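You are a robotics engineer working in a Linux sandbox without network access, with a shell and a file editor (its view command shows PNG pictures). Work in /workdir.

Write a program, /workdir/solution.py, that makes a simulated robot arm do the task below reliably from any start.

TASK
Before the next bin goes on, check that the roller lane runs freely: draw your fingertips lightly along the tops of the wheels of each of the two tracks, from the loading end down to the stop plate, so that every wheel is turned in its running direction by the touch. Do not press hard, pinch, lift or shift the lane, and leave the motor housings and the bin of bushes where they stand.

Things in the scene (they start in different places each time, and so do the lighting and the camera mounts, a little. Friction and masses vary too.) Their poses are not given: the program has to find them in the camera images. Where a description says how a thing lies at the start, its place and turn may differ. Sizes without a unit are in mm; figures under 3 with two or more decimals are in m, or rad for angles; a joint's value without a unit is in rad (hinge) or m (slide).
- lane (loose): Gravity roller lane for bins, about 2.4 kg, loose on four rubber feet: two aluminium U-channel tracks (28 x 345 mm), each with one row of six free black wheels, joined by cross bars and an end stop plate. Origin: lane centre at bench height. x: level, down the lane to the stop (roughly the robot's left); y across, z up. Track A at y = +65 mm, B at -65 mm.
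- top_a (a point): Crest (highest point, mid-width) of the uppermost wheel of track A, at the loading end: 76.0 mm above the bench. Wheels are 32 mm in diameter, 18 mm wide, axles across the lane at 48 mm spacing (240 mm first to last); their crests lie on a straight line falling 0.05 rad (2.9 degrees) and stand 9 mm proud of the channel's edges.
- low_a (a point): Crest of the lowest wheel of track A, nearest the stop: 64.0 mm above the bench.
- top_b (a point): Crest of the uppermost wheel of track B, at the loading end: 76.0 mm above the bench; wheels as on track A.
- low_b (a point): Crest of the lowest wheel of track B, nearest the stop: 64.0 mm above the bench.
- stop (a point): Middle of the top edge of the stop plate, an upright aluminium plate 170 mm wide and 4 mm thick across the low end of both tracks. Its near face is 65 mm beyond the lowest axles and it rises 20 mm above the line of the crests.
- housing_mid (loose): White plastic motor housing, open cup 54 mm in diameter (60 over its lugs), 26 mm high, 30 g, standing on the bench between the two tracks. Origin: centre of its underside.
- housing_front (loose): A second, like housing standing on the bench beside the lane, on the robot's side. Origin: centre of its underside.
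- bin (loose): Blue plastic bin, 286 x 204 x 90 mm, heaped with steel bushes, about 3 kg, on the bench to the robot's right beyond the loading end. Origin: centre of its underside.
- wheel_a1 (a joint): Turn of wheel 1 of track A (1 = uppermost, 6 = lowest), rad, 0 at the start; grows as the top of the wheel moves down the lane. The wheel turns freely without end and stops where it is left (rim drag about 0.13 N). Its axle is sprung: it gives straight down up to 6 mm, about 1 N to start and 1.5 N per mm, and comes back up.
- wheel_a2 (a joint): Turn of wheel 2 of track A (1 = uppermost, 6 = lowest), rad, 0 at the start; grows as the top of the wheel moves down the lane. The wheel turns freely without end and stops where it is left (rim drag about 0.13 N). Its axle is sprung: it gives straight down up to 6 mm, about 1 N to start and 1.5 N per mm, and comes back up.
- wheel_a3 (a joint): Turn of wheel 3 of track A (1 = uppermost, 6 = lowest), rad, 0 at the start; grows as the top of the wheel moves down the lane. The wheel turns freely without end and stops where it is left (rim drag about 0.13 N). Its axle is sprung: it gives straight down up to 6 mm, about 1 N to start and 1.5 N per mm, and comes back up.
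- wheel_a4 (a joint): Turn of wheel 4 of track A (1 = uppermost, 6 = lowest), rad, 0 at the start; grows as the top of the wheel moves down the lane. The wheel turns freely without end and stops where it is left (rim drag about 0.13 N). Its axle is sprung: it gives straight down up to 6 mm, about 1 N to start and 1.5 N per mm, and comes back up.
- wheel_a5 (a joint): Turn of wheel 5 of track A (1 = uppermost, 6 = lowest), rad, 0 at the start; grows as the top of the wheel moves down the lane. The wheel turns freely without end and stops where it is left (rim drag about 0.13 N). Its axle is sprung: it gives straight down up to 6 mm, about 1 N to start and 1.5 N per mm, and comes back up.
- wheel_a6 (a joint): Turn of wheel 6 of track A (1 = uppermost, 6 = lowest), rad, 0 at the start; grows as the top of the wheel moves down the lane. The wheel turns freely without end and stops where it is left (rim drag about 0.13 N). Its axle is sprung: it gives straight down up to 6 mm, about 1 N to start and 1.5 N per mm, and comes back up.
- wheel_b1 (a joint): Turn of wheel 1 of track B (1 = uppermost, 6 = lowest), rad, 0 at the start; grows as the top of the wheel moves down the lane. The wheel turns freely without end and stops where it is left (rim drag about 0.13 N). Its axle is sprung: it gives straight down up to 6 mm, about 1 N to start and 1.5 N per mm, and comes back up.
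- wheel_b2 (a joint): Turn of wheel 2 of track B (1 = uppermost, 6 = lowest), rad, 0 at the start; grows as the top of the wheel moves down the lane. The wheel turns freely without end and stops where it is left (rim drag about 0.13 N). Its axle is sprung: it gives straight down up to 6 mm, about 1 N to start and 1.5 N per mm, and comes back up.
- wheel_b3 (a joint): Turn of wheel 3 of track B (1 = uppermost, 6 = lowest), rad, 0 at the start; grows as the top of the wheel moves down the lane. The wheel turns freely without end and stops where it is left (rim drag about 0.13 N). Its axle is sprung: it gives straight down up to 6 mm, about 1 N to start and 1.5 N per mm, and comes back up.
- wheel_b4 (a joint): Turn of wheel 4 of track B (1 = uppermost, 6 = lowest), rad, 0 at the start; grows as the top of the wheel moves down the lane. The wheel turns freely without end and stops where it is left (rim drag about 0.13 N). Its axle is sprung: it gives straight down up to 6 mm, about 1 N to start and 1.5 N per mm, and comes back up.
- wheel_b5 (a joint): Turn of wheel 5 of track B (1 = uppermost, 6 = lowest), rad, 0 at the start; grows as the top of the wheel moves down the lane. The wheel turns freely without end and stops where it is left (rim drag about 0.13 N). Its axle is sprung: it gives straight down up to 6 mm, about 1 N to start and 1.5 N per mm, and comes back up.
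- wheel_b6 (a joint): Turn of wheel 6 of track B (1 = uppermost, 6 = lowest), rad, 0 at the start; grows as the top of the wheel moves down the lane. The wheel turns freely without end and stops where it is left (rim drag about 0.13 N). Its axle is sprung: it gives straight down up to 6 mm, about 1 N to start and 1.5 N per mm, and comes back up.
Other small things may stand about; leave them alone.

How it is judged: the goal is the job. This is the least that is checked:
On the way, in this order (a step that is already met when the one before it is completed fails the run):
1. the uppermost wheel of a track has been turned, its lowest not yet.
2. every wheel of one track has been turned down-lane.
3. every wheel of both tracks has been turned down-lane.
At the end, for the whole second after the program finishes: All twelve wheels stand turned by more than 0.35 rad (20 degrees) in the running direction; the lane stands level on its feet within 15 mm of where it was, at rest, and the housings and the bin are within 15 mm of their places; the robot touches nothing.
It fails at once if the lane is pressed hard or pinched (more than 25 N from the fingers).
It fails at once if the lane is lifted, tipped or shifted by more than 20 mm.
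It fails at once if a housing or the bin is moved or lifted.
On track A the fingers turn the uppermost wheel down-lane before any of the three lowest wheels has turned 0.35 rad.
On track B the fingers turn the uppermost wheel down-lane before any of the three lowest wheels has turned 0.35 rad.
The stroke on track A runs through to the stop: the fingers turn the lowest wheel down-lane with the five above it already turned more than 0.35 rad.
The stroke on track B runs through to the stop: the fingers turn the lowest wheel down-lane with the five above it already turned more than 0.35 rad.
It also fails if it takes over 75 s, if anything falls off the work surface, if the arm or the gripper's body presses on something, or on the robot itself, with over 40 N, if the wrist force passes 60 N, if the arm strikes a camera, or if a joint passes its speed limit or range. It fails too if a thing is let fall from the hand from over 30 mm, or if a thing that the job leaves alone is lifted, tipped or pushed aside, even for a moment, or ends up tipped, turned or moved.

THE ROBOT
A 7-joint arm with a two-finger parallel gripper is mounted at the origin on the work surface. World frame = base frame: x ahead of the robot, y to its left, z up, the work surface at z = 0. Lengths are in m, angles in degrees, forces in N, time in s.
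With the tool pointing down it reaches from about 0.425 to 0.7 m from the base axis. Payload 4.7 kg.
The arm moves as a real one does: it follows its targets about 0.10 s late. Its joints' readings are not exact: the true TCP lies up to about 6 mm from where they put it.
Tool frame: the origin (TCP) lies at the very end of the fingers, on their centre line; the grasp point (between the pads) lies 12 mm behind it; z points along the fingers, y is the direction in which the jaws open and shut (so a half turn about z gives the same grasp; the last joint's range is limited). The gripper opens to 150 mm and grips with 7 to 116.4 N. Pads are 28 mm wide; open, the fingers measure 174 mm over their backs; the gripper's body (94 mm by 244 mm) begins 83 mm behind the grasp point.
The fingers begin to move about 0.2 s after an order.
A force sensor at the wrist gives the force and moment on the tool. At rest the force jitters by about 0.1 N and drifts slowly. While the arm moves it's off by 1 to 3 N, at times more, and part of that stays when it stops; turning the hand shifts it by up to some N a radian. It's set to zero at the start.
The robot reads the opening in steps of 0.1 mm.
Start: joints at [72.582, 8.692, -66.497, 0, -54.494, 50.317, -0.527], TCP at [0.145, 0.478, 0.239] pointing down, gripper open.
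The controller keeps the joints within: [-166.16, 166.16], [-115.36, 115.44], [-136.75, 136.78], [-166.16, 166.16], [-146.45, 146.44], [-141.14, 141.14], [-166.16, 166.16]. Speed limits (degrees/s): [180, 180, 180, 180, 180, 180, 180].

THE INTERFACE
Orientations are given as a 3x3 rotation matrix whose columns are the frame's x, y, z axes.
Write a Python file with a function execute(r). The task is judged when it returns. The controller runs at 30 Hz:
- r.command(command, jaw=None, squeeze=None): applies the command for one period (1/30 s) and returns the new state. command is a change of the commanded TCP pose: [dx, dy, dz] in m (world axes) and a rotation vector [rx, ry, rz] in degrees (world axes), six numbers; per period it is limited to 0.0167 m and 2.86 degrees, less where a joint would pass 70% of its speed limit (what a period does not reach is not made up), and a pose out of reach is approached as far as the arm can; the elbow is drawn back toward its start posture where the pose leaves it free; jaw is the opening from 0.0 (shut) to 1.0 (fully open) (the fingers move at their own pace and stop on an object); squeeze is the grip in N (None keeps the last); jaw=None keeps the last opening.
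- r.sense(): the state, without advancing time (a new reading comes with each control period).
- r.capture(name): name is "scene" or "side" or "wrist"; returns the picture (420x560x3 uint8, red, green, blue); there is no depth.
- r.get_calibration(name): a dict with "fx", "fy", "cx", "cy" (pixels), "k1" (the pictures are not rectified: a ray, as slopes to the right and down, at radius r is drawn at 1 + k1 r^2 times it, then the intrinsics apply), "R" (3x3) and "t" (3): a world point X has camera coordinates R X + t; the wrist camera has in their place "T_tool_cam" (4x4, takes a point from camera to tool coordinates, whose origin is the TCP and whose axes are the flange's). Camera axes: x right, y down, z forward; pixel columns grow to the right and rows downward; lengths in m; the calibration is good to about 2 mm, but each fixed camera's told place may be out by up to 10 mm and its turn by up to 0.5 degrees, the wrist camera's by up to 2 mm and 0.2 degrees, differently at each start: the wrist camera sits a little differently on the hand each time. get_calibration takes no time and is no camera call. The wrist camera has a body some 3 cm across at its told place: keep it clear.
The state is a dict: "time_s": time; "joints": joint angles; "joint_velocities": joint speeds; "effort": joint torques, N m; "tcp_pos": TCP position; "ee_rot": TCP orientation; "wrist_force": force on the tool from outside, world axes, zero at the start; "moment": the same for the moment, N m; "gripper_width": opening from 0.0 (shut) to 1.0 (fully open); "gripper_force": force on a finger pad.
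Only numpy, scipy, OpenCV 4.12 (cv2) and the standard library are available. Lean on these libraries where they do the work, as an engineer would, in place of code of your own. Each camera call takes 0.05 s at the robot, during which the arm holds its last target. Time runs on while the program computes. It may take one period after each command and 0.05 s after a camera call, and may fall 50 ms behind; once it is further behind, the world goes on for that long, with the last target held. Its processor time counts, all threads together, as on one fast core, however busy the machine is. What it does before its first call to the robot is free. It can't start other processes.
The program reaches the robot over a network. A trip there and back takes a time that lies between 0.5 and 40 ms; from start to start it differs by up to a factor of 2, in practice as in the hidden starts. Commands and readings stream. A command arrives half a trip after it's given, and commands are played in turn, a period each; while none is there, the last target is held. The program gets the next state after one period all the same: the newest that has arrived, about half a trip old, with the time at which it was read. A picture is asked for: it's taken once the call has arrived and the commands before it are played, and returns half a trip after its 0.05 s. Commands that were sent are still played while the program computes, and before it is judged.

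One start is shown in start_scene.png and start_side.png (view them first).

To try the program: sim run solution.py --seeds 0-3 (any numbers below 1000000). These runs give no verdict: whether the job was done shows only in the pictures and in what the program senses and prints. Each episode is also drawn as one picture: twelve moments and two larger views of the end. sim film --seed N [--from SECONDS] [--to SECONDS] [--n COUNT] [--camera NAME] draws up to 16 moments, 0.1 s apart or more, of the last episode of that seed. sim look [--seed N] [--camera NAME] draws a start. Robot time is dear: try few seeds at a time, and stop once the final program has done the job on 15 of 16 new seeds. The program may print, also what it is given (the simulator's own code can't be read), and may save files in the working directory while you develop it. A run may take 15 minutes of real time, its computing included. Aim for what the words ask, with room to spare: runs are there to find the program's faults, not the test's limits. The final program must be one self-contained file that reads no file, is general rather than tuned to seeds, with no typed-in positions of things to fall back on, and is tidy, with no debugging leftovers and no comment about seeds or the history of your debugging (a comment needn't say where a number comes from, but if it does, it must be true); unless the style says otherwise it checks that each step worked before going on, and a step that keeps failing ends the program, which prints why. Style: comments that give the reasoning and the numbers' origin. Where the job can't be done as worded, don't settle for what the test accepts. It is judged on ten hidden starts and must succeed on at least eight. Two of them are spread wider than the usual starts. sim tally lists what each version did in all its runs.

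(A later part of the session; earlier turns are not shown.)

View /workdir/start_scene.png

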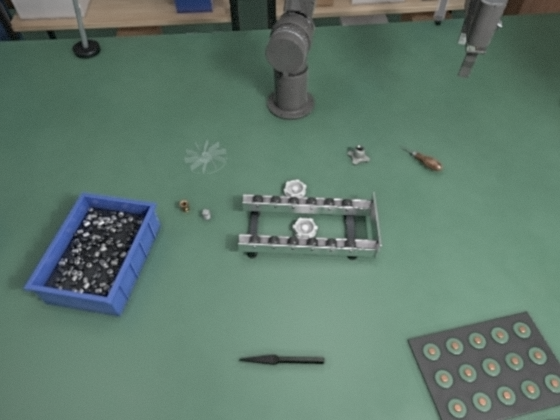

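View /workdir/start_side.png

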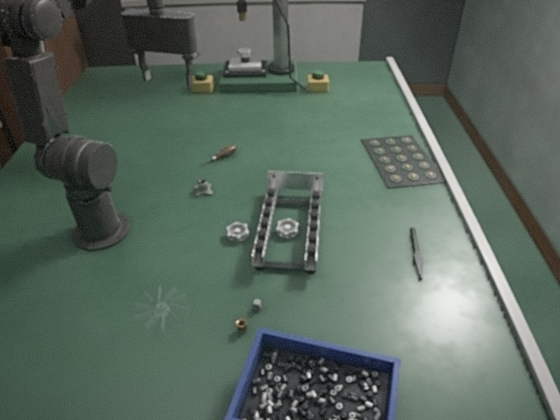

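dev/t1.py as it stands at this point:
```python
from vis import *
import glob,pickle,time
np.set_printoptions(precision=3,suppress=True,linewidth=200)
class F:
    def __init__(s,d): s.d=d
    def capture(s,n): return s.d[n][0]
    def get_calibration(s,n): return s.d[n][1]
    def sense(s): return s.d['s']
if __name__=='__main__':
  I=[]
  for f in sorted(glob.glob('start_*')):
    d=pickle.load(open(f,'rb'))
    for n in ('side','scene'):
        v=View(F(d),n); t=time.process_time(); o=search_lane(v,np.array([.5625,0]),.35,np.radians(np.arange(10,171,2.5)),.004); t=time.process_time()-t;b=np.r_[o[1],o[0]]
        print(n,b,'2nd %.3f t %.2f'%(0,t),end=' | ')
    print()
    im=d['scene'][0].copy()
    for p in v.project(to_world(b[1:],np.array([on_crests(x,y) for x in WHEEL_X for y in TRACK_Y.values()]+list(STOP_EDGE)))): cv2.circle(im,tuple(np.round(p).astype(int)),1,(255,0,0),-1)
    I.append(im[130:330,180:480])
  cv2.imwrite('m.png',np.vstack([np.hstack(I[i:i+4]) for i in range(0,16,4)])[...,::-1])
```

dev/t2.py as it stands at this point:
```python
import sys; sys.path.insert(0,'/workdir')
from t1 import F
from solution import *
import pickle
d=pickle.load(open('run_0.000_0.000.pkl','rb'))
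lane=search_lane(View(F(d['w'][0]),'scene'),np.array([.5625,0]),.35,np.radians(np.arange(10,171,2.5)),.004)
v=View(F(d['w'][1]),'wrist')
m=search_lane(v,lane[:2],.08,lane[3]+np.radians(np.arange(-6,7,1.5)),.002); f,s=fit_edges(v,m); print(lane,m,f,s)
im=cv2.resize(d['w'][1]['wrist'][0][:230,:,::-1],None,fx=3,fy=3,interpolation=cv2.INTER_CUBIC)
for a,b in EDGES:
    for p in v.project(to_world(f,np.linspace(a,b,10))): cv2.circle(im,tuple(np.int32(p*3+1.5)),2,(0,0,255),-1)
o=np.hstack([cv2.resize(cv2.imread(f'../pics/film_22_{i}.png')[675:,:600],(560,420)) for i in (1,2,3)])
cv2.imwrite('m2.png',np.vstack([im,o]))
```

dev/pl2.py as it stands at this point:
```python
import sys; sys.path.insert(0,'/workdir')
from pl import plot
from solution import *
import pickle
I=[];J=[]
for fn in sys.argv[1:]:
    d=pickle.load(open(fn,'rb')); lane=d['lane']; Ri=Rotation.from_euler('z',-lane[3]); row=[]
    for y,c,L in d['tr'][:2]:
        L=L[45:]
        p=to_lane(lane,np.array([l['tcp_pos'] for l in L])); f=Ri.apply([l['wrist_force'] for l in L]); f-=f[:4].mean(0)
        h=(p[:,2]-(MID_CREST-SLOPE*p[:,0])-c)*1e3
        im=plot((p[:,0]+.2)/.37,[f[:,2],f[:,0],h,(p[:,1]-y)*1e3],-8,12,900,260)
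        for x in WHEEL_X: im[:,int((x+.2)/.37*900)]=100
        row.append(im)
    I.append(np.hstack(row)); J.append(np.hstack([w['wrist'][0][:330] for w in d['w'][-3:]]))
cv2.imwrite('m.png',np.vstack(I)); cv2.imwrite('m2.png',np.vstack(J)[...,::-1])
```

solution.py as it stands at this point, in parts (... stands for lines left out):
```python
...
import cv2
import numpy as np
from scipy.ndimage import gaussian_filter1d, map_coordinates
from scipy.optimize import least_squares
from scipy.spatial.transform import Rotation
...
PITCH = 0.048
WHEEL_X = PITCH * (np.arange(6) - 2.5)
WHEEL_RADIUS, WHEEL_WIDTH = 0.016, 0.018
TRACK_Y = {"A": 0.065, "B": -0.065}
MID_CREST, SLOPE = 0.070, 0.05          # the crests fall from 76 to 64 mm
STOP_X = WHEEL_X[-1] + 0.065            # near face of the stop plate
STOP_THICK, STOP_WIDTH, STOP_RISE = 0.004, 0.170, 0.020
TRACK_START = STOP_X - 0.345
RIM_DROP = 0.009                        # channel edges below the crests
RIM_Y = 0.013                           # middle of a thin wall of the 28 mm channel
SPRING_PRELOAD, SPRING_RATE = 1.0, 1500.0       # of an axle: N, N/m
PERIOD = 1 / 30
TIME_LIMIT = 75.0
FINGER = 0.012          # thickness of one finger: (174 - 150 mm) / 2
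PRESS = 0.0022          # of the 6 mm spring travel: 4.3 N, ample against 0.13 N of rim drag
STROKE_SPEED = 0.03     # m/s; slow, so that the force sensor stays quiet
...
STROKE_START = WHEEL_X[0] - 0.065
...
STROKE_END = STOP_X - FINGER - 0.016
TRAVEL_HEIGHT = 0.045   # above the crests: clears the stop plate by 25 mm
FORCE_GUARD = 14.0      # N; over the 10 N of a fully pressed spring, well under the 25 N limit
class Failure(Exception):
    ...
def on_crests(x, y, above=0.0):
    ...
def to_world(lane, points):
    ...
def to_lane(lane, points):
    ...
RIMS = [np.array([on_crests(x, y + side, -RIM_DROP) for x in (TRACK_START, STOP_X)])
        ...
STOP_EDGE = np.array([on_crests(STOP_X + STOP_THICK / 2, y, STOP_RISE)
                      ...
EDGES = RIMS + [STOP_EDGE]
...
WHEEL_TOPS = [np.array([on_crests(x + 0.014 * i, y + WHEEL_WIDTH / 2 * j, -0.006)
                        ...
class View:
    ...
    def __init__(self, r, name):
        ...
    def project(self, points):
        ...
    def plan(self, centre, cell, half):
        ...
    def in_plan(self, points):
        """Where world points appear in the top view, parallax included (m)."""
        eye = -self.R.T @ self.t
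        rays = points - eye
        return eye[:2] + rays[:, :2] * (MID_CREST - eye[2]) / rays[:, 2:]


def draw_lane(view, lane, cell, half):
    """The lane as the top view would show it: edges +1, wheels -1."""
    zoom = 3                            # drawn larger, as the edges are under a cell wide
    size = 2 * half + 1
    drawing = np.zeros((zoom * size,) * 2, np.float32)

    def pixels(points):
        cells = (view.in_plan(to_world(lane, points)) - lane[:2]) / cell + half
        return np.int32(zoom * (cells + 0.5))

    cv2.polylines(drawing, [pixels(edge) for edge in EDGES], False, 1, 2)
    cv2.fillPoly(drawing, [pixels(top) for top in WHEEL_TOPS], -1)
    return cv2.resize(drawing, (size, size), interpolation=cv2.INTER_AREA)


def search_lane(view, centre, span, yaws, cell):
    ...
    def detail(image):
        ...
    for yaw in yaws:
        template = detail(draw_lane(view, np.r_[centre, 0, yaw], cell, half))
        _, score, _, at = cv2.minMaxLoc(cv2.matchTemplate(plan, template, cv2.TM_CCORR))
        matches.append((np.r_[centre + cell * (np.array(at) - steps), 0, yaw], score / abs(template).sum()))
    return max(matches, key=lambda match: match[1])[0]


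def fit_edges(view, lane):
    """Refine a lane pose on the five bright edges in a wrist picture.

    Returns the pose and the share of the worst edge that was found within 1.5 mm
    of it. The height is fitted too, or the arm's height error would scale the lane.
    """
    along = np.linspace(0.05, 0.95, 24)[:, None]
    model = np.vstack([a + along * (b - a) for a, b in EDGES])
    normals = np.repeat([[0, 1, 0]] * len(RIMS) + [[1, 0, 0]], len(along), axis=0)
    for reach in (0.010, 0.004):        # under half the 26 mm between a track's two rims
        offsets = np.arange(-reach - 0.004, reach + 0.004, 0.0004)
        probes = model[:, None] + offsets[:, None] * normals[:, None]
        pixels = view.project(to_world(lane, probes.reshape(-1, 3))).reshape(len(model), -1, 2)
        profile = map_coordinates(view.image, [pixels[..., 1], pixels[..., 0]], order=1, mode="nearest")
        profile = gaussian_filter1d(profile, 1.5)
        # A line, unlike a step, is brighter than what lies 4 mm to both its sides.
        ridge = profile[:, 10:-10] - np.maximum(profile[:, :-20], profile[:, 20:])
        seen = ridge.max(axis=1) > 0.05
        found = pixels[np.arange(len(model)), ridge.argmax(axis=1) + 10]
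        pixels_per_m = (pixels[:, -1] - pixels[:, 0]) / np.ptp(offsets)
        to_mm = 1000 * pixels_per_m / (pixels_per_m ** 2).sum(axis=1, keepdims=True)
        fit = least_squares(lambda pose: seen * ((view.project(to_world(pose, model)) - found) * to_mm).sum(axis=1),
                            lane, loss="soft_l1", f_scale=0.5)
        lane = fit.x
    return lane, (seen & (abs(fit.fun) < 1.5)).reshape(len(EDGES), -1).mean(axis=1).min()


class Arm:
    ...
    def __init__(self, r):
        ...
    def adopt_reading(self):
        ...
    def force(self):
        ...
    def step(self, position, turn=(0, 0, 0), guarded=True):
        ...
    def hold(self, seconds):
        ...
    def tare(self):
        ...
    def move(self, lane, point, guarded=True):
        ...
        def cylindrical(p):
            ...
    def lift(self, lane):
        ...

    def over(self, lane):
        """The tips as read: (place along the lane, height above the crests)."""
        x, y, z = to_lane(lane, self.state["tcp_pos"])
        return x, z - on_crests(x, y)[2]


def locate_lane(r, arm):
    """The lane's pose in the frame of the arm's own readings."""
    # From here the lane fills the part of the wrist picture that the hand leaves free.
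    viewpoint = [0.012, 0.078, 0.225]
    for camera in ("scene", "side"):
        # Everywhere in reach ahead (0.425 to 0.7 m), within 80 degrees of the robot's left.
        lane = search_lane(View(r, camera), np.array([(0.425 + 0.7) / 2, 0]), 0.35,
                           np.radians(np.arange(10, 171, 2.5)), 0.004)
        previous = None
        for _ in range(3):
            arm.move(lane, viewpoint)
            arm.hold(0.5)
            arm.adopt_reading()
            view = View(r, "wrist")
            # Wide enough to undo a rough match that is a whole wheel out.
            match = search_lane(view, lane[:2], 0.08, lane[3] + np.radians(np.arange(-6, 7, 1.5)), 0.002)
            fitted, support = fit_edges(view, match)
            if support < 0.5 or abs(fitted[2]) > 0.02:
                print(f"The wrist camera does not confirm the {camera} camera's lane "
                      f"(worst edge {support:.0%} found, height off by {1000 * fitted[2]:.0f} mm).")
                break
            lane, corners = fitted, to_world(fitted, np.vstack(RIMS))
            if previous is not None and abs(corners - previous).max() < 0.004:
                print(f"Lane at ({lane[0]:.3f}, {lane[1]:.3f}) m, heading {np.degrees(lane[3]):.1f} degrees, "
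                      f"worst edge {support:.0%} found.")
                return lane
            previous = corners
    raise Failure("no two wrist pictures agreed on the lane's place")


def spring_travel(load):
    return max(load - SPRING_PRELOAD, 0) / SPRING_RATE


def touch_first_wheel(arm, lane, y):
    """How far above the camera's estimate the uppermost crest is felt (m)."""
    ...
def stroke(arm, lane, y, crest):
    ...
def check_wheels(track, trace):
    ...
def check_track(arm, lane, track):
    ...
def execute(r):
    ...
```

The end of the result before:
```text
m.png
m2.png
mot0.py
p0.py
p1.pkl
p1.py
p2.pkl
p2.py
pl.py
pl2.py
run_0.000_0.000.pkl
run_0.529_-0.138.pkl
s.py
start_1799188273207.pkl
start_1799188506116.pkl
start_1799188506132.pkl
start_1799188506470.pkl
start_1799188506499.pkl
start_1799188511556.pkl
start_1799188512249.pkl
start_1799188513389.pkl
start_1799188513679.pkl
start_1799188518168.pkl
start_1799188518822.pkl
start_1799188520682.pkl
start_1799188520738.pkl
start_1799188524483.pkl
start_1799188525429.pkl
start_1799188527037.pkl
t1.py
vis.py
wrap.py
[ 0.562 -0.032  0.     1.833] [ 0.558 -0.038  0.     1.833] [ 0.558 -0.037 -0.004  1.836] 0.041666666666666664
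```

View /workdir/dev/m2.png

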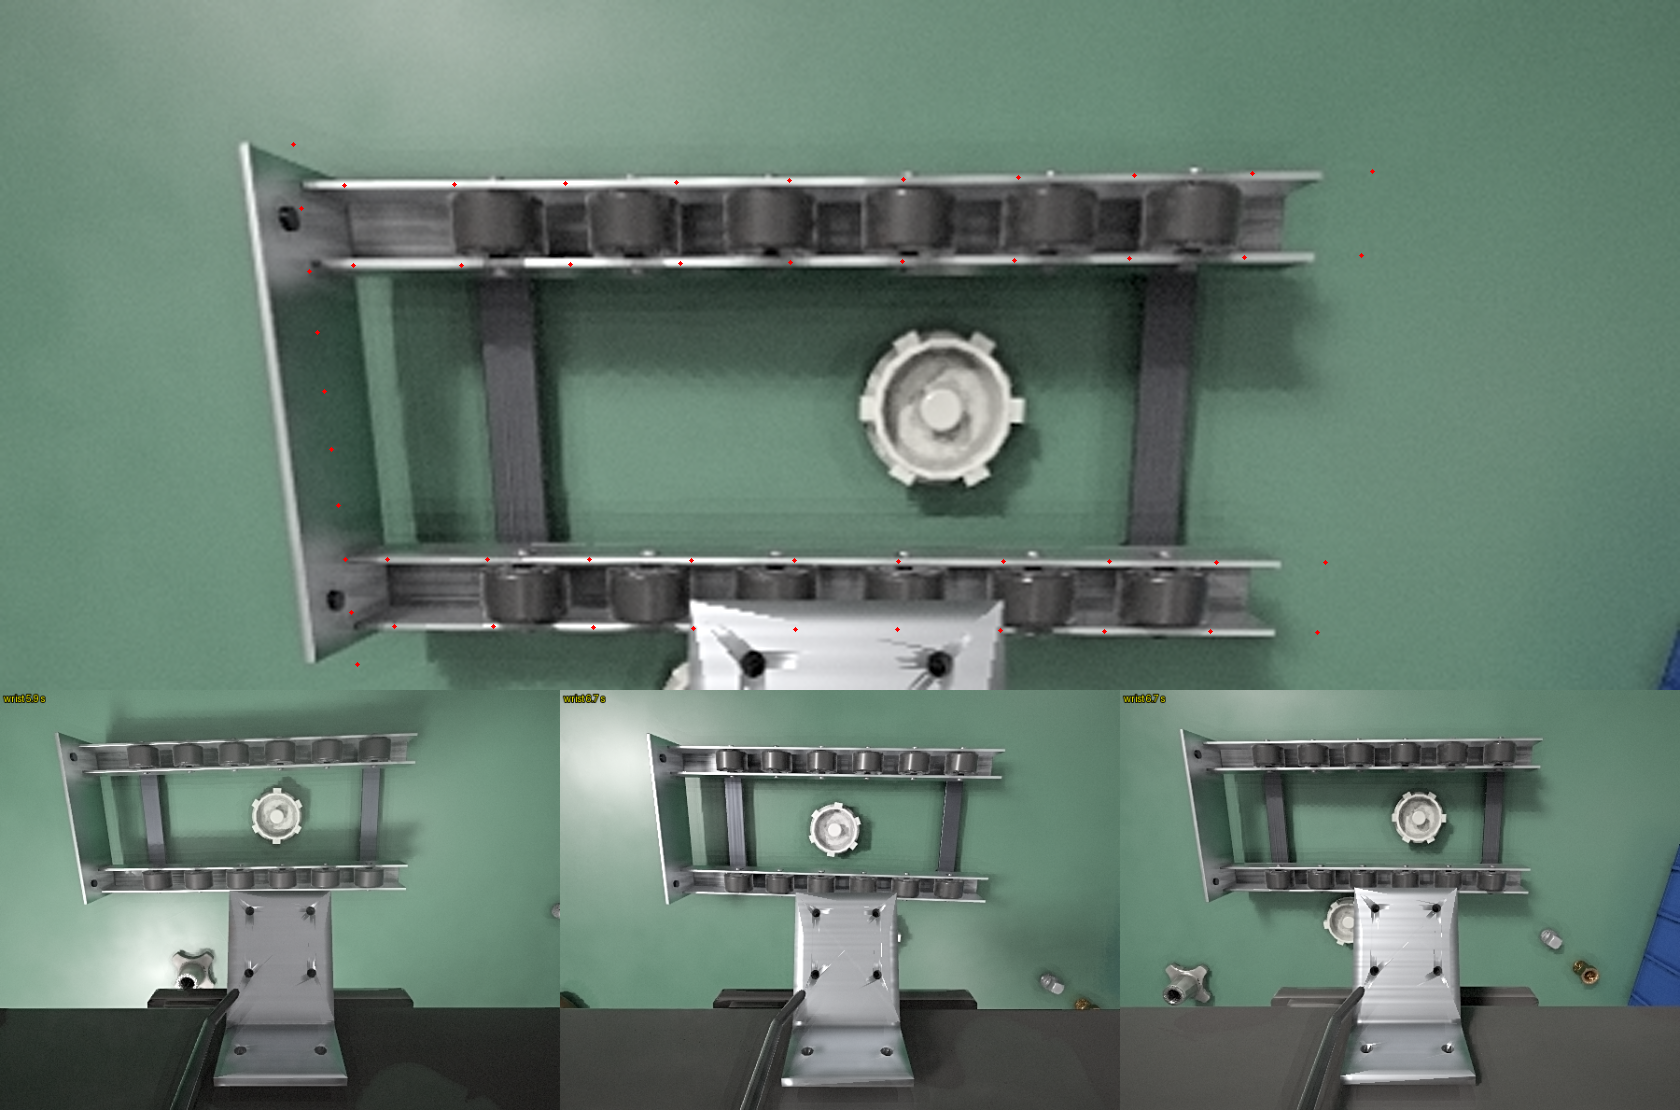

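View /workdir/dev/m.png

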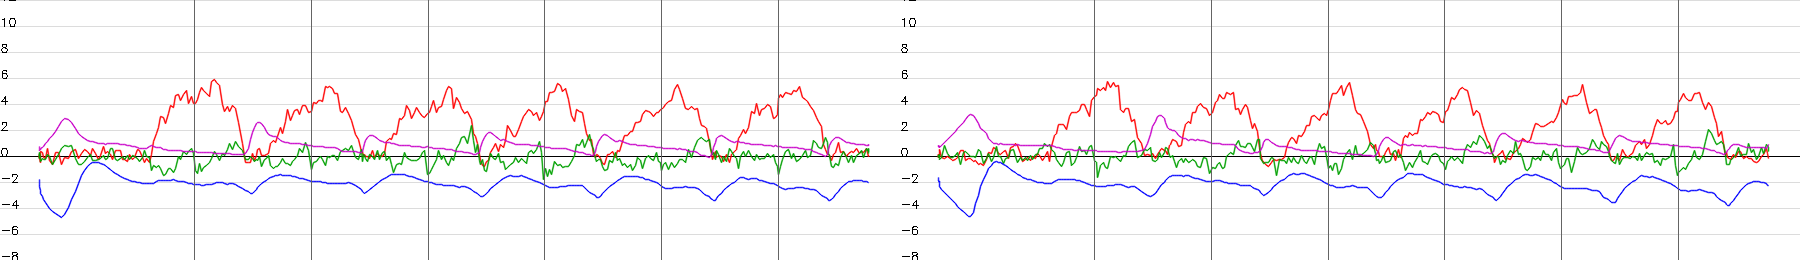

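```bash
cd /workdir; python3 - <<'E'
s=open('solution.py').read()
a=s.index('def draw_lane'); b=s.index('def fit_edges')
s=s[:a]+'''def draw_lane(view, lane, cell, half, wheels):
    """The lane as the top view would show it: edges +1 and, if asked for, wheels -1."""
    zoom = 3                            # drawn larger, as the edges are at most a cell wide
    size = 2 * half + 1
    drawing = np.zeros((zoom * size,) * 2, np.float32)

    def pixels(points):
        cells = (view.in_plan(to_world(lane, points)) - lane[:2]) / cell + half
        return np.int32(zoom * (cells + 0.5))

    cv2.polylines(drawing, [pixels(edge) for edge in EDGES], False, 1, 2)
    if wheels:
        cv2.fillPoly(drawing, [pixels(top) for top in WHEEL_TOPS], -1)
    return cv2.resize(drawing, (size, size), interpolation=cv2.INTER_AREA)


def match_lane(view, centre, span, yaws, cell, detail, wheels):
    """Pose within `span` of `centre` at which picture and drawing agree best,
    both seen through the filter `detail`."""
    half, steps = int(0.23 / cell), int(span / cell)    # the stop's corners lie 0.21 m out
    # Clipped, so that a few glints cannot outweigh the pattern as a whole.
    plan = np.clip(detail(view.plan(centre, cell, half + steps)), -0.3, 0.3)
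    matches = []
    for yaw in yaws:
        template = detail(draw_lane(view, np.r_[centre, 0, yaw], cell, half, wheels))
        _, score, _, at = cv2.minMaxLoc(cv2.matchTemplate(plan, template, cv2.TM_CCORR))
        matches.append((score / abs(template).sum(), *(centre + cell * (np.array(at) - steps)), 0, yaw))
    return np.array(max(matches)[1:])


def search_bench(view):
    """Rough lane pose from a fixed camera: anywhere around the middle of the
    arm's reach (0.425 to 0.7 m), within 80 degrees of the robot's left."""
    def band_pass(image):
        # Glare and shadows on the bench are much broader than a wheel's 4-cell radius.
        return cv2.GaussianBlur(image, (0, 0), 0.7) - cv2.GaussianBlur(image, (0, 0), 4)

    return match_lane(view, np.array([(0.425 + 0.7) / 2, 0]), 0.35, np.radians(np.arange(10, 171, 2.5)),
                      0.004, band_pass, wheels=True)


def search_nearby(view, lane):
    """Lane pose from a wrist picture, even if the rough one is a whole wheel out.

    The wheels are left out: from above, the shaded gaps are as dark as they are.
    """
    def thin_lines(image):
        return cv2.GaussianBlur(cv2.morphologyEx(image, cv2.MORPH_TOPHAT, np.ones((5, 5))), (0, 0), 1)

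    return match_lane(view, lane[:2], 0.09, lane[3] + np.radians(np.arange(-7, 8)),
                      0.002, thin_lines, wheels=False)


'''+s[b:]
a=s.index('        # Everywhere in reach'); b=s.index('        previous = None')
s=s[:a]+'        lane = search_bench(View(r, camera))\n'+s[b:]
a=s.index('            # Wide enough to undo'); b=s.index('            if support < 0.5')
s=s[:a]+'            fitted, support = fit_edges(view, search_nearby(view, lane))\n'+s[b:]
s=s.replace('[0.012, 0.078, 0.225]','[0.012, 0.088, 0.235]')
s=s.replace('''    for camera in ("scene", "side"):
        lane = search_bench(View(r, camera))''','''    # Both are taken now, before the arm gets in their way; the second is the reserve.
    overviews = {camera: View(r, camera) for camera in ("scene", "side")}
    for camera, overview in overviews.items():
        lane = search_bench(overview)''')
open('solution.py','w').write(s)
E
cat > dev/t2.py <<'E'
import sys; sys.path.insert(0,'/workdir')
from t1 import F
from solution import *
import pickle,glob
np.set_printoptions(precision=4)
rng=np.random.default_rng(0)
for fn in sorted(glob.glob('run_*')):
    d=pickle.load(open(fn,'rb'))
    lane=search_bench(View(F(d['w'][0]),'scene'))
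    for w in [w for w in d['w'] if 'wrist' in w][:2]:
        v=View(F(w),'wrist'); m=search_nearby(v,lane); f,s=fit_edges(v,m)
        e=max(abs(fit_edges(v,search_nearby(v,f+rng.uniform(-1,1,4)*[.06,.06,0,.09]))[0]-f).max() for _ in range(6))
        wrong=max(fit_edges(v,np.r_[to_world(f,[dx,0,0]),f[3]])[1] for dx in np.r_[-.08:-.019:.008,.02:.06:.01])
        print(fn,lane-f,m-f,'sup %.2f spread %.4f wrong %.2f'%(s,e,wrong))
E
cd dev; python3 t2.py
```

```text
run_0.000_0.000.pkl [ 0.0091 -0.0105  0.005  -0.0018] [ 0.0011 -0.0025  0.005  -0.0018] sup 0.58 spread 0.0007 wrong 0.58
run_0.000_0.000.pkl [ 0.0092 -0.011   0.0053 -0.0012] [ 0.0012 -0.003   0.0053 -0.0012] sup 0.62 spread 0.0003 wrong 0.42
run_0.529_-0.138.pkl [-0.0061  0.0017  0.0064  0.0077] [-0.0021 -0.0023  0.0064  0.0077] sup 0.88 spread 0.0004 wrong 0.58
run_0.529_-0.138.pkl [-0.0061  0.0015  0.0063  0.0076] [-0.0021 -0.0025  0.0063  0.0076] sup 0.88 spread 0.0005 wrong 0.83
```

```bash
cd /workdir; (cat solution.py; echo '
def execute(r):
    try: D["lane"]=locate_lane(r,Arm(r))
    except Failure as e: print(e)'; cat dev/wrap.py) > dev/s_look.py; sim run dev/s_look.py --seeds 4-13 | grep -v -e peaks -e printed -e drawn
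cd dev; cat > t3.py <<'E'
import sys; sys.path.insert(0,'/workdir')
from t1 import F
from solution import *
import pickle,glob
np.set_printoptions(precision=2)
I=[]
for fn in sorted(glob.glob('run_*')):
    d=pickle.load(open(fn,'rb'))
    lane=search_bench(View(F(d['w'][0]),'scene'))
    w=[w for w in d['w'] if 'wrist' in w][1]
    v=View(F(w),'wrist'); f,s=fit_edges(v,search_nearby(v,lane))
    off=np.arange(-.09,.05,.001)
    P=np.linspace(*STOP_EDGE,24)[:,None]+off[:,None]*np.array([1,0,0])
    px=v.project(to_world(f,P.reshape(-1,3))).reshape(24,-1,2)
    pr=map_coordinates(v.image,[px[...,1],px[...,0]],order=1); rd=np.median(pr[:,4:-4]-np.maximum(pr[:,:-8],pr[:,8:]),0); o=off[4:-4]
    th=lambda a: cv2.GaussianBlur(cv2.morphologyEx(a,cv2.MORPH_TOPHAT,np.ones((5,5))),(0,0),1)
    S=cv2.matchTemplate(np.clip(th(v.plan(f[:2],.002,160)),-.3,.3),th(draw_lane(v,np.r_[f[:2],0,f[3]],.002,115,False)),cv2.TM_CCORR)
    yy,xx=np.mgrid[-45:46,-45:46]
    print(fn,'sup %.2f ridge true %.2f false %.2f at %.3f; 2nd/best %.3f'%(s,rd[abs(o)<.003].max(),rd[abs(o)>.006].max(),o[abs(o)>.006][rd[abs(o)>.006].argmax()],S[np.hypot(xx,yy)>5].max()/S.max()))
    im=w['wrist'][0][:240,:,::-1].copy()
    for p in v.project(to_world(f,np.vstack(EDGES+[on_crests(x,y) for x in WHEEL_X for y in TRACK_Y.values()]))): cv2.circle(im,tuple(np.int32(p+.5)),2,(0,0,255),-1)
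    I.append(im)
I=I[:12]
cv2.imwrite('m.png',np.vstack([np.hstack(I[i:i+3]) for i in range(0,len(I)//3*3,3)]))
E
python3 t3.py
```

View /workdir/dev/m.png

```text
seed 4: ran (6.21 s, 0.18 s of it while the program computed)
    Lane at (0.601, 0.070) m, heading 101.0 degrees, worst edge 92% found.
seed 5: ran (6.13 s, 0.24 s of it while the program computed)
    Lane at (0.496, 0.021) m, heading 93.0 degrees, worst edge 96% found.
seed 6: ran (6.18 s, 0.25 s of it while the program computed)
    Lane at (0.531, 0.014) m, heading 72.3 degrees, worst edge 92% found.
seed 7: ran (6.69 s, 0.28 s of it while the program computed)
    Lane at (0.573, -0.048) m, heading 48.4 degrees, worst edge 96% found.
seed 8: ran (6.02 s, 0.3 s of it while the program computed)
    Lane at (0.575, 0.176) m, heading 93.1 degrees, worst edge 92% found.
seed 9: ran (6.62 s, 0.26 s of it while the program computed)
    Lane at (0.594, -0.015) m, heading 112.9 degrees, worst edge 100% found.
seed 10: ran (6.02 s, 0.37 s of it while the program computed)
    Lane at (0.525, 0.093) m, heading 92.0 degrees, worst edge 100% found.
seed 11: ran (5.96 s, 0.2 s of it while the program computed)
    Lane at (0.543, 0.126) m, heading 72.5 degrees, worst edge 96% found.
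seed 12: ran (5.79 s, 0.22 s of it while the program computed)
    Lane at (0.469, 0.125) m, heading 106.3 degrees, worst edge 96% found.
seed 13: ran (6.3 s, 0.17 s of it while the program computed)
    Lane at (0.568, 0.005) m, heading 88.6 degrees, worst edge 96% found.
10 run
run_0.000_0.000.pkl sup 0.62 ridge true 0.38 false 0.01 at -0.007; 2nd/best 0.933
run_0.469_0.125.pkl sup 0.96 ridge true 0.54 false 0.02 at -0.033; 2nd/best 0.879
run_0.496_0.021.pkl sup 0.96 ridge true 0.41 false 0.07 at -0.070; 2nd/best 0.930
run_0.525_0.093.pkl sup 1.00 ridge true 0.37 false 0.02 at -0.062; 2nd/best 0.927
run_0.529_-0.138.pkl sup 0.88 ridge true 0.43 false 0.01 at -0.054; 2nd/best 0.918
run_0.531_0.014.pkl sup 0.92 ridge true 0.39 false 0.01 at -0.078; 2nd/best 0.929
run_0.543_0.126.pkl sup 0.96 ridge true 0.49 false 0.01 at -0.045; 2nd/best 0.901
run_0.568_0.005.pkl sup 0.96 ridge true 0.20 false 0.07 at -0.070; 2nd/best 0.940
run_0.573_-0.048.pkl sup 0.96 ridge true 0.54 false 0.02 at -0.071; 2nd/best 0.907
run_0.575_0.176.pkl sup 0.96 ridge true 0.49 false 0.01 at -0.034; 2nd/best 0.891
run_0.594_-0.015.pkl sup 1.00 ridge true 0.28 false 0.02 at -0.080; 2nd/best 0.932
run_0.601_0.070.pkl sup 0.92 ridge true 0.42 false 0.00 at -0.007; 2nd/best 0.937
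```

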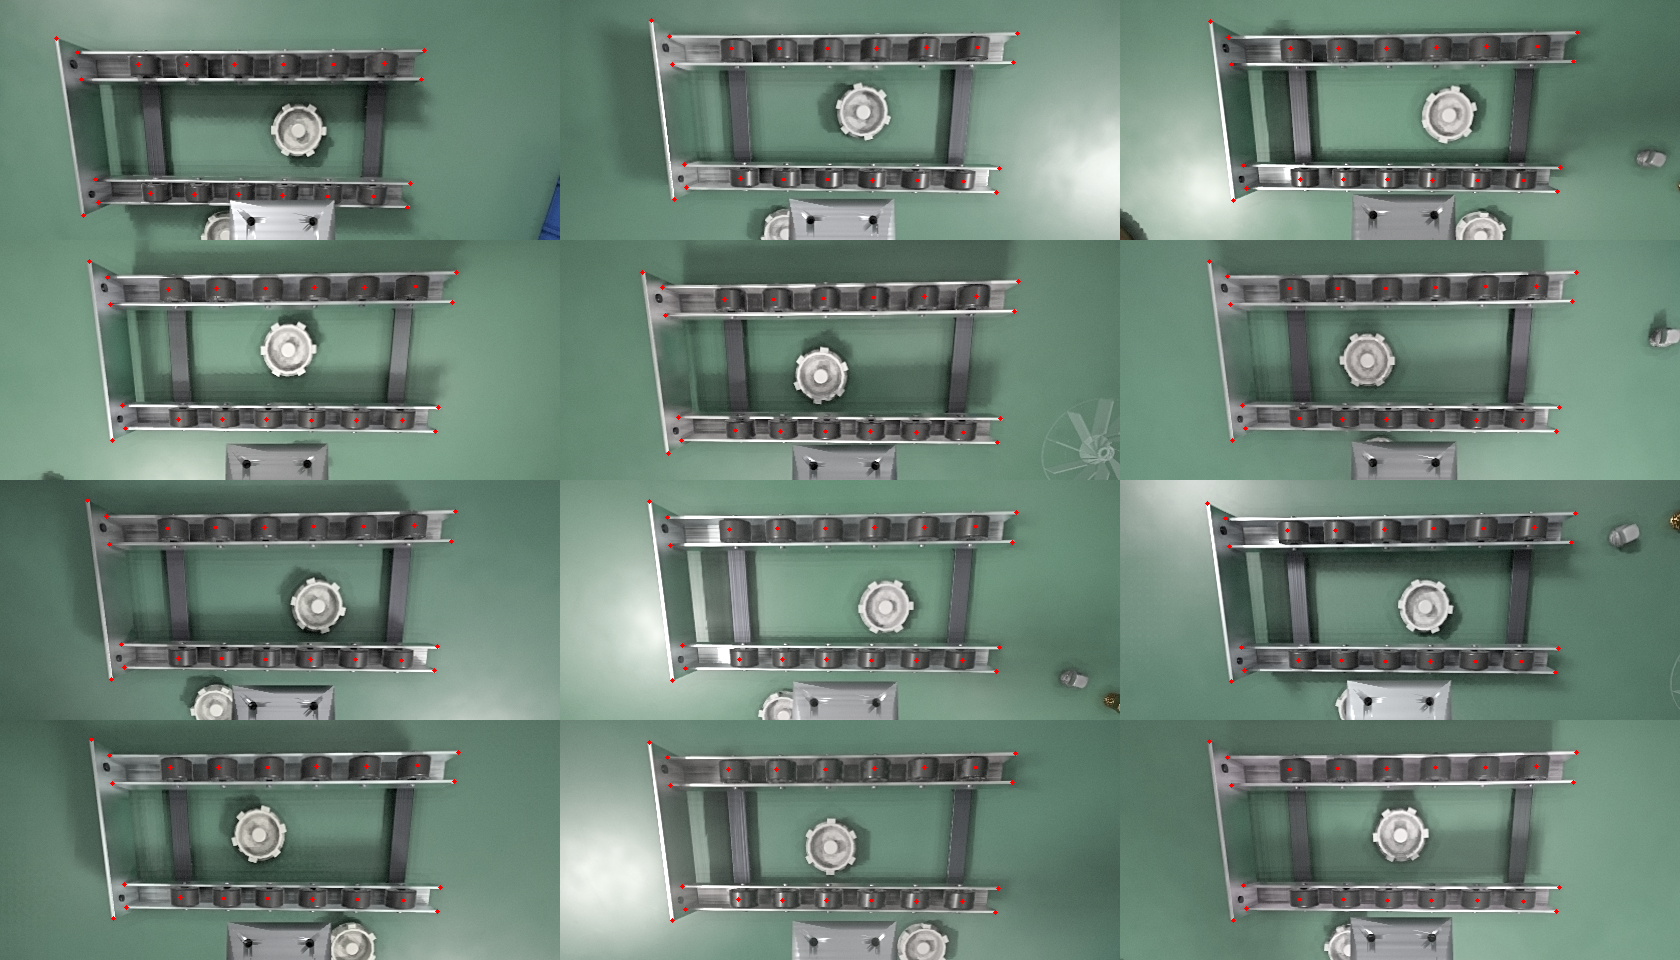

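```bash
cd /workdir; python3 - <<'E'
s=open('solution.py').read()
a=s.index('def locate_lane'); b=s.index('def spring_travel')
s=s[:a]+'''def locate_lane(r, arm):
    """The lane's pose in the frame of the arm's readings, once two wrist pictures agree on it."""
    # Both are taken now, before the arm gets in their way; the second is the reserve.
    for overview in [View(r, "scene"), View(r, "side")]:
        guess, previous = search_bench(overview), None
        # The viewpoints differ along the lane, which moves any glare off an edge.
        for x in (0.012, 0.03, 0.08, -0.04):
            # From here the lane fills the part of the picture that the hand leaves free.
            arm.move(guess, [x, 0.088, 0.235])
            arm.hold(0.5)
            arm.adopt_reading()
            view = View(r, "wrist")
            guess = search_nearby(view, guess)
            lane, support = fit_edges(view, guess)
            print(f"Lane seen at ({lane[0]:.3f}, {lane[1]:.3f}, {lane[2]:.3f}) m, "
                  f"heading {np.degrees(lane[3]):.1f} degrees, worst edge {support:.0%} found.")
            if support < 0.5 or abs(lane[2]) > 0.02:
                continue
            corners = to_world(lane, np.vstack(RIMS))
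            if previous is not None and abs(corners - previous).max() < 0.004:
                return lane
            previous = corners
    raise Failure("no two wrist pictures agreed on the lane's place")


'''+s[b:]
open('solution.py','w').write(s)
E
mkdir -p dev/old; mv dev/run_* dev/old; cat solution.py dev/wrap.py > dev/s.py; sim run dev/s.py --seeds 1,2,3,8,12 | grep -v printed; cd dev; ls run_*; python3 pl2.py run_*
```

View /workdir/dev/m.png

View /workdir/dev/m2.png

```text
seed 1: ran (50.76 s, 0.14 s of it while the program computed)
  peaks (forces smoothed over 0.04 s; joint_speed as a share of its limit): {'wrist_N': 6.96, 'joint_speed': 0.24}
    Lane seen at (0.490, 0.137, -0.006) m, heading 103.9 degrees, worst edge 67% found.
    Lane seen at (0.491, 0.136, -0.006) m, heading 103.8 degrees, worst edge 79% found.
    z -0.0064 crest 0.0025
    Track A, load/drag on each wheel (N): 4.5/0.3  4.8/0.4  4.6/0.1  6.1/0.3  4.3/0.1  3.9/0.4
    z -0.0064 crest 0.0023
    Track B: unexpected force of 16 N.
    z -0.0064 crest 0.0025
    Track B, load/drag on each wheel (N): 4.0/-0.3  4.3/-0.1  4.4/-0.1  5.5/-0.0  4.2/0.1  4.4/-0.0
    The lane runs freely: all twelve wheels were felt and none dragged.
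seed 2: ran (45.62 s, 0.07 s of it while the program computed)
  peaks (forces smoothed over 0.04 s; joint_speed as a share of its limit): {'wrist_N': 7.1, 'joint_speed': 0.23}
    Lane seen at (0.633, 0.038, -0.007) m, heading 96.5 degrees, worst edge 96% found.
    Lane seen at (0.633, 0.038, -0.007) m, heading 96.5 degrees, worst edge 100% found.
    z -0.0068 crest 0.0021
    Track A, load/drag on each wheel (N): 5.2/0.1  5.0/-0.2  4.2/-0.1  3.9/-0.3  6.0/-0.3  4.3/0.4
    z -0.0068 crest 0.0015
    Track B, load/drag on each wheel (N): 5.4/0.4  4.8/-0.3  4.6/-0.1  3.6/0.0  5.8/-0.0  5.0/0.2
    The lane runs freely: all twelve wheels were felt and none dragged.
seed 3: ran (45.78 s, 0.15 s of it while the program computed)
  peaks (forces smoothed over 0.04 s; joint_speed as a share of its limit): {'wrist_N': 5.36, 'joint_speed': 0.25}
    Lane seen at (0.553, -0.021, -0.006) m, heading 105.1 degrees, worst edge 83% found.
    Lane seen at (0.554, -0.021, -0.006) m, heading 105.1 degrees, worst edge 92% found.
    z -0.0058 crest 0.0014
    Track A, load/drag on each wheel (N): 5.4/0.1  4.2/0.5  4.9/0.3  4.5/0.4  4.3/0.2  4.2/0.3
    z -0.0058 crest 0.0013
    Track B, load/drag on each wheel (N): 4.5/0.3  4.6/-0.2  4.8/0.2  4.2/-0.1  4.5/-0.1  4.3/-0.1
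    The lane runs freely: all twelve wheels were felt and none dragged.
seed 8: ran (38.11 s, 0.26 s of it while the program computed)
  peaks (forces smoothed over 0.04 s; joint_speed as a share of its limit): {'wrist_N': 6.51, 'joint_speed': 0.22}
    Lane seen at (0.574, 0.176, -0.006) m, heading 93.1 degrees, worst edge 67% found.
    Lane seen at (0.575, 0.177, -0.007) m, heading 93.1 degrees, worst edge 100% found.
    z -0.0066 crest 0.0024
    Track A, load/drag on each wheel (N): 4.6/0.2  3.2/0.2  4.4/0.1  4.0/0.5  3.7/0.2  3.7/0.4
    z -0.0066 crest 0.0019
    Track B: unexpected force of 16 N.
    z -0.0066 crest 0.0019
    Track B: unexpected force of 19 N.
    Stopped: track B failed twice.
seed 12: ran (38.54 s, 0.26 s of it while the program computed)
  peaks (forces smoothed over 0.04 s; joint_speed as a share of its limit): {'wrist_N': 6.48, 'joint_speed': 0.25}
    Lane seen at (0.469, 0.125, -0.005) m, heading 106.3 degrees, worst edge 62% found.
    Lane seen at (0.469, 0.125, -0.005) m, heading 106.3 degrees, worst edge 92% found.
    z -0.0055 crest 0.0015
    Track A, load/drag on each wheel (N): 5.3/0.4  4.4/0.1  4.7/0.2  4.3/0.1  3.1/-0.1  4.5/0.2
    z -0.0055 crest 0.0009
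    Track B: unexpected force of 18 N.
    z -0.0055 crest 0.0009
    Track B: unexpected force of 17 N.
    Stopped: track B failed twice.
seed 1 drawn, picture: /workdir/pics/film_37_1.png
seed 2 drawn, picture: /workdir/pics/film_37_2.png
seed 3 drawn, picture: /workdir/pics/film_37_3.png
seed 8 drawn, picture: /workdir/pics/film_37_8.png
seed 12 drawn, picture: /workdir/pics/film_37_12.png
5 run
run_0.469_0.125.pkl
run_0.491_0.136.pkl
run_0.554_-0.021.pkl
run_0.575_0.177.pkl
run_0.633_0.038.pkl
Traceback (most recent call last):
  File "/workdir/dev/pl2.py", line 10, in <module>
    p=to_lane(lane,np.array([l['tcp_pos'] for l in L])); f=Ri.apply([l['wrist_force'] for l in L]); f-=f[:4].mean(0)
  File "/workdir/solution.py", line 57, in to_lane
    return Rotation.from_euler("z", -lane[3]).apply(points - lane[:3])
                                                    ~~~~~~~^~~~~~~~~~
ValueError: operands could not be broadcast together with shapes (0,) (3,)
```

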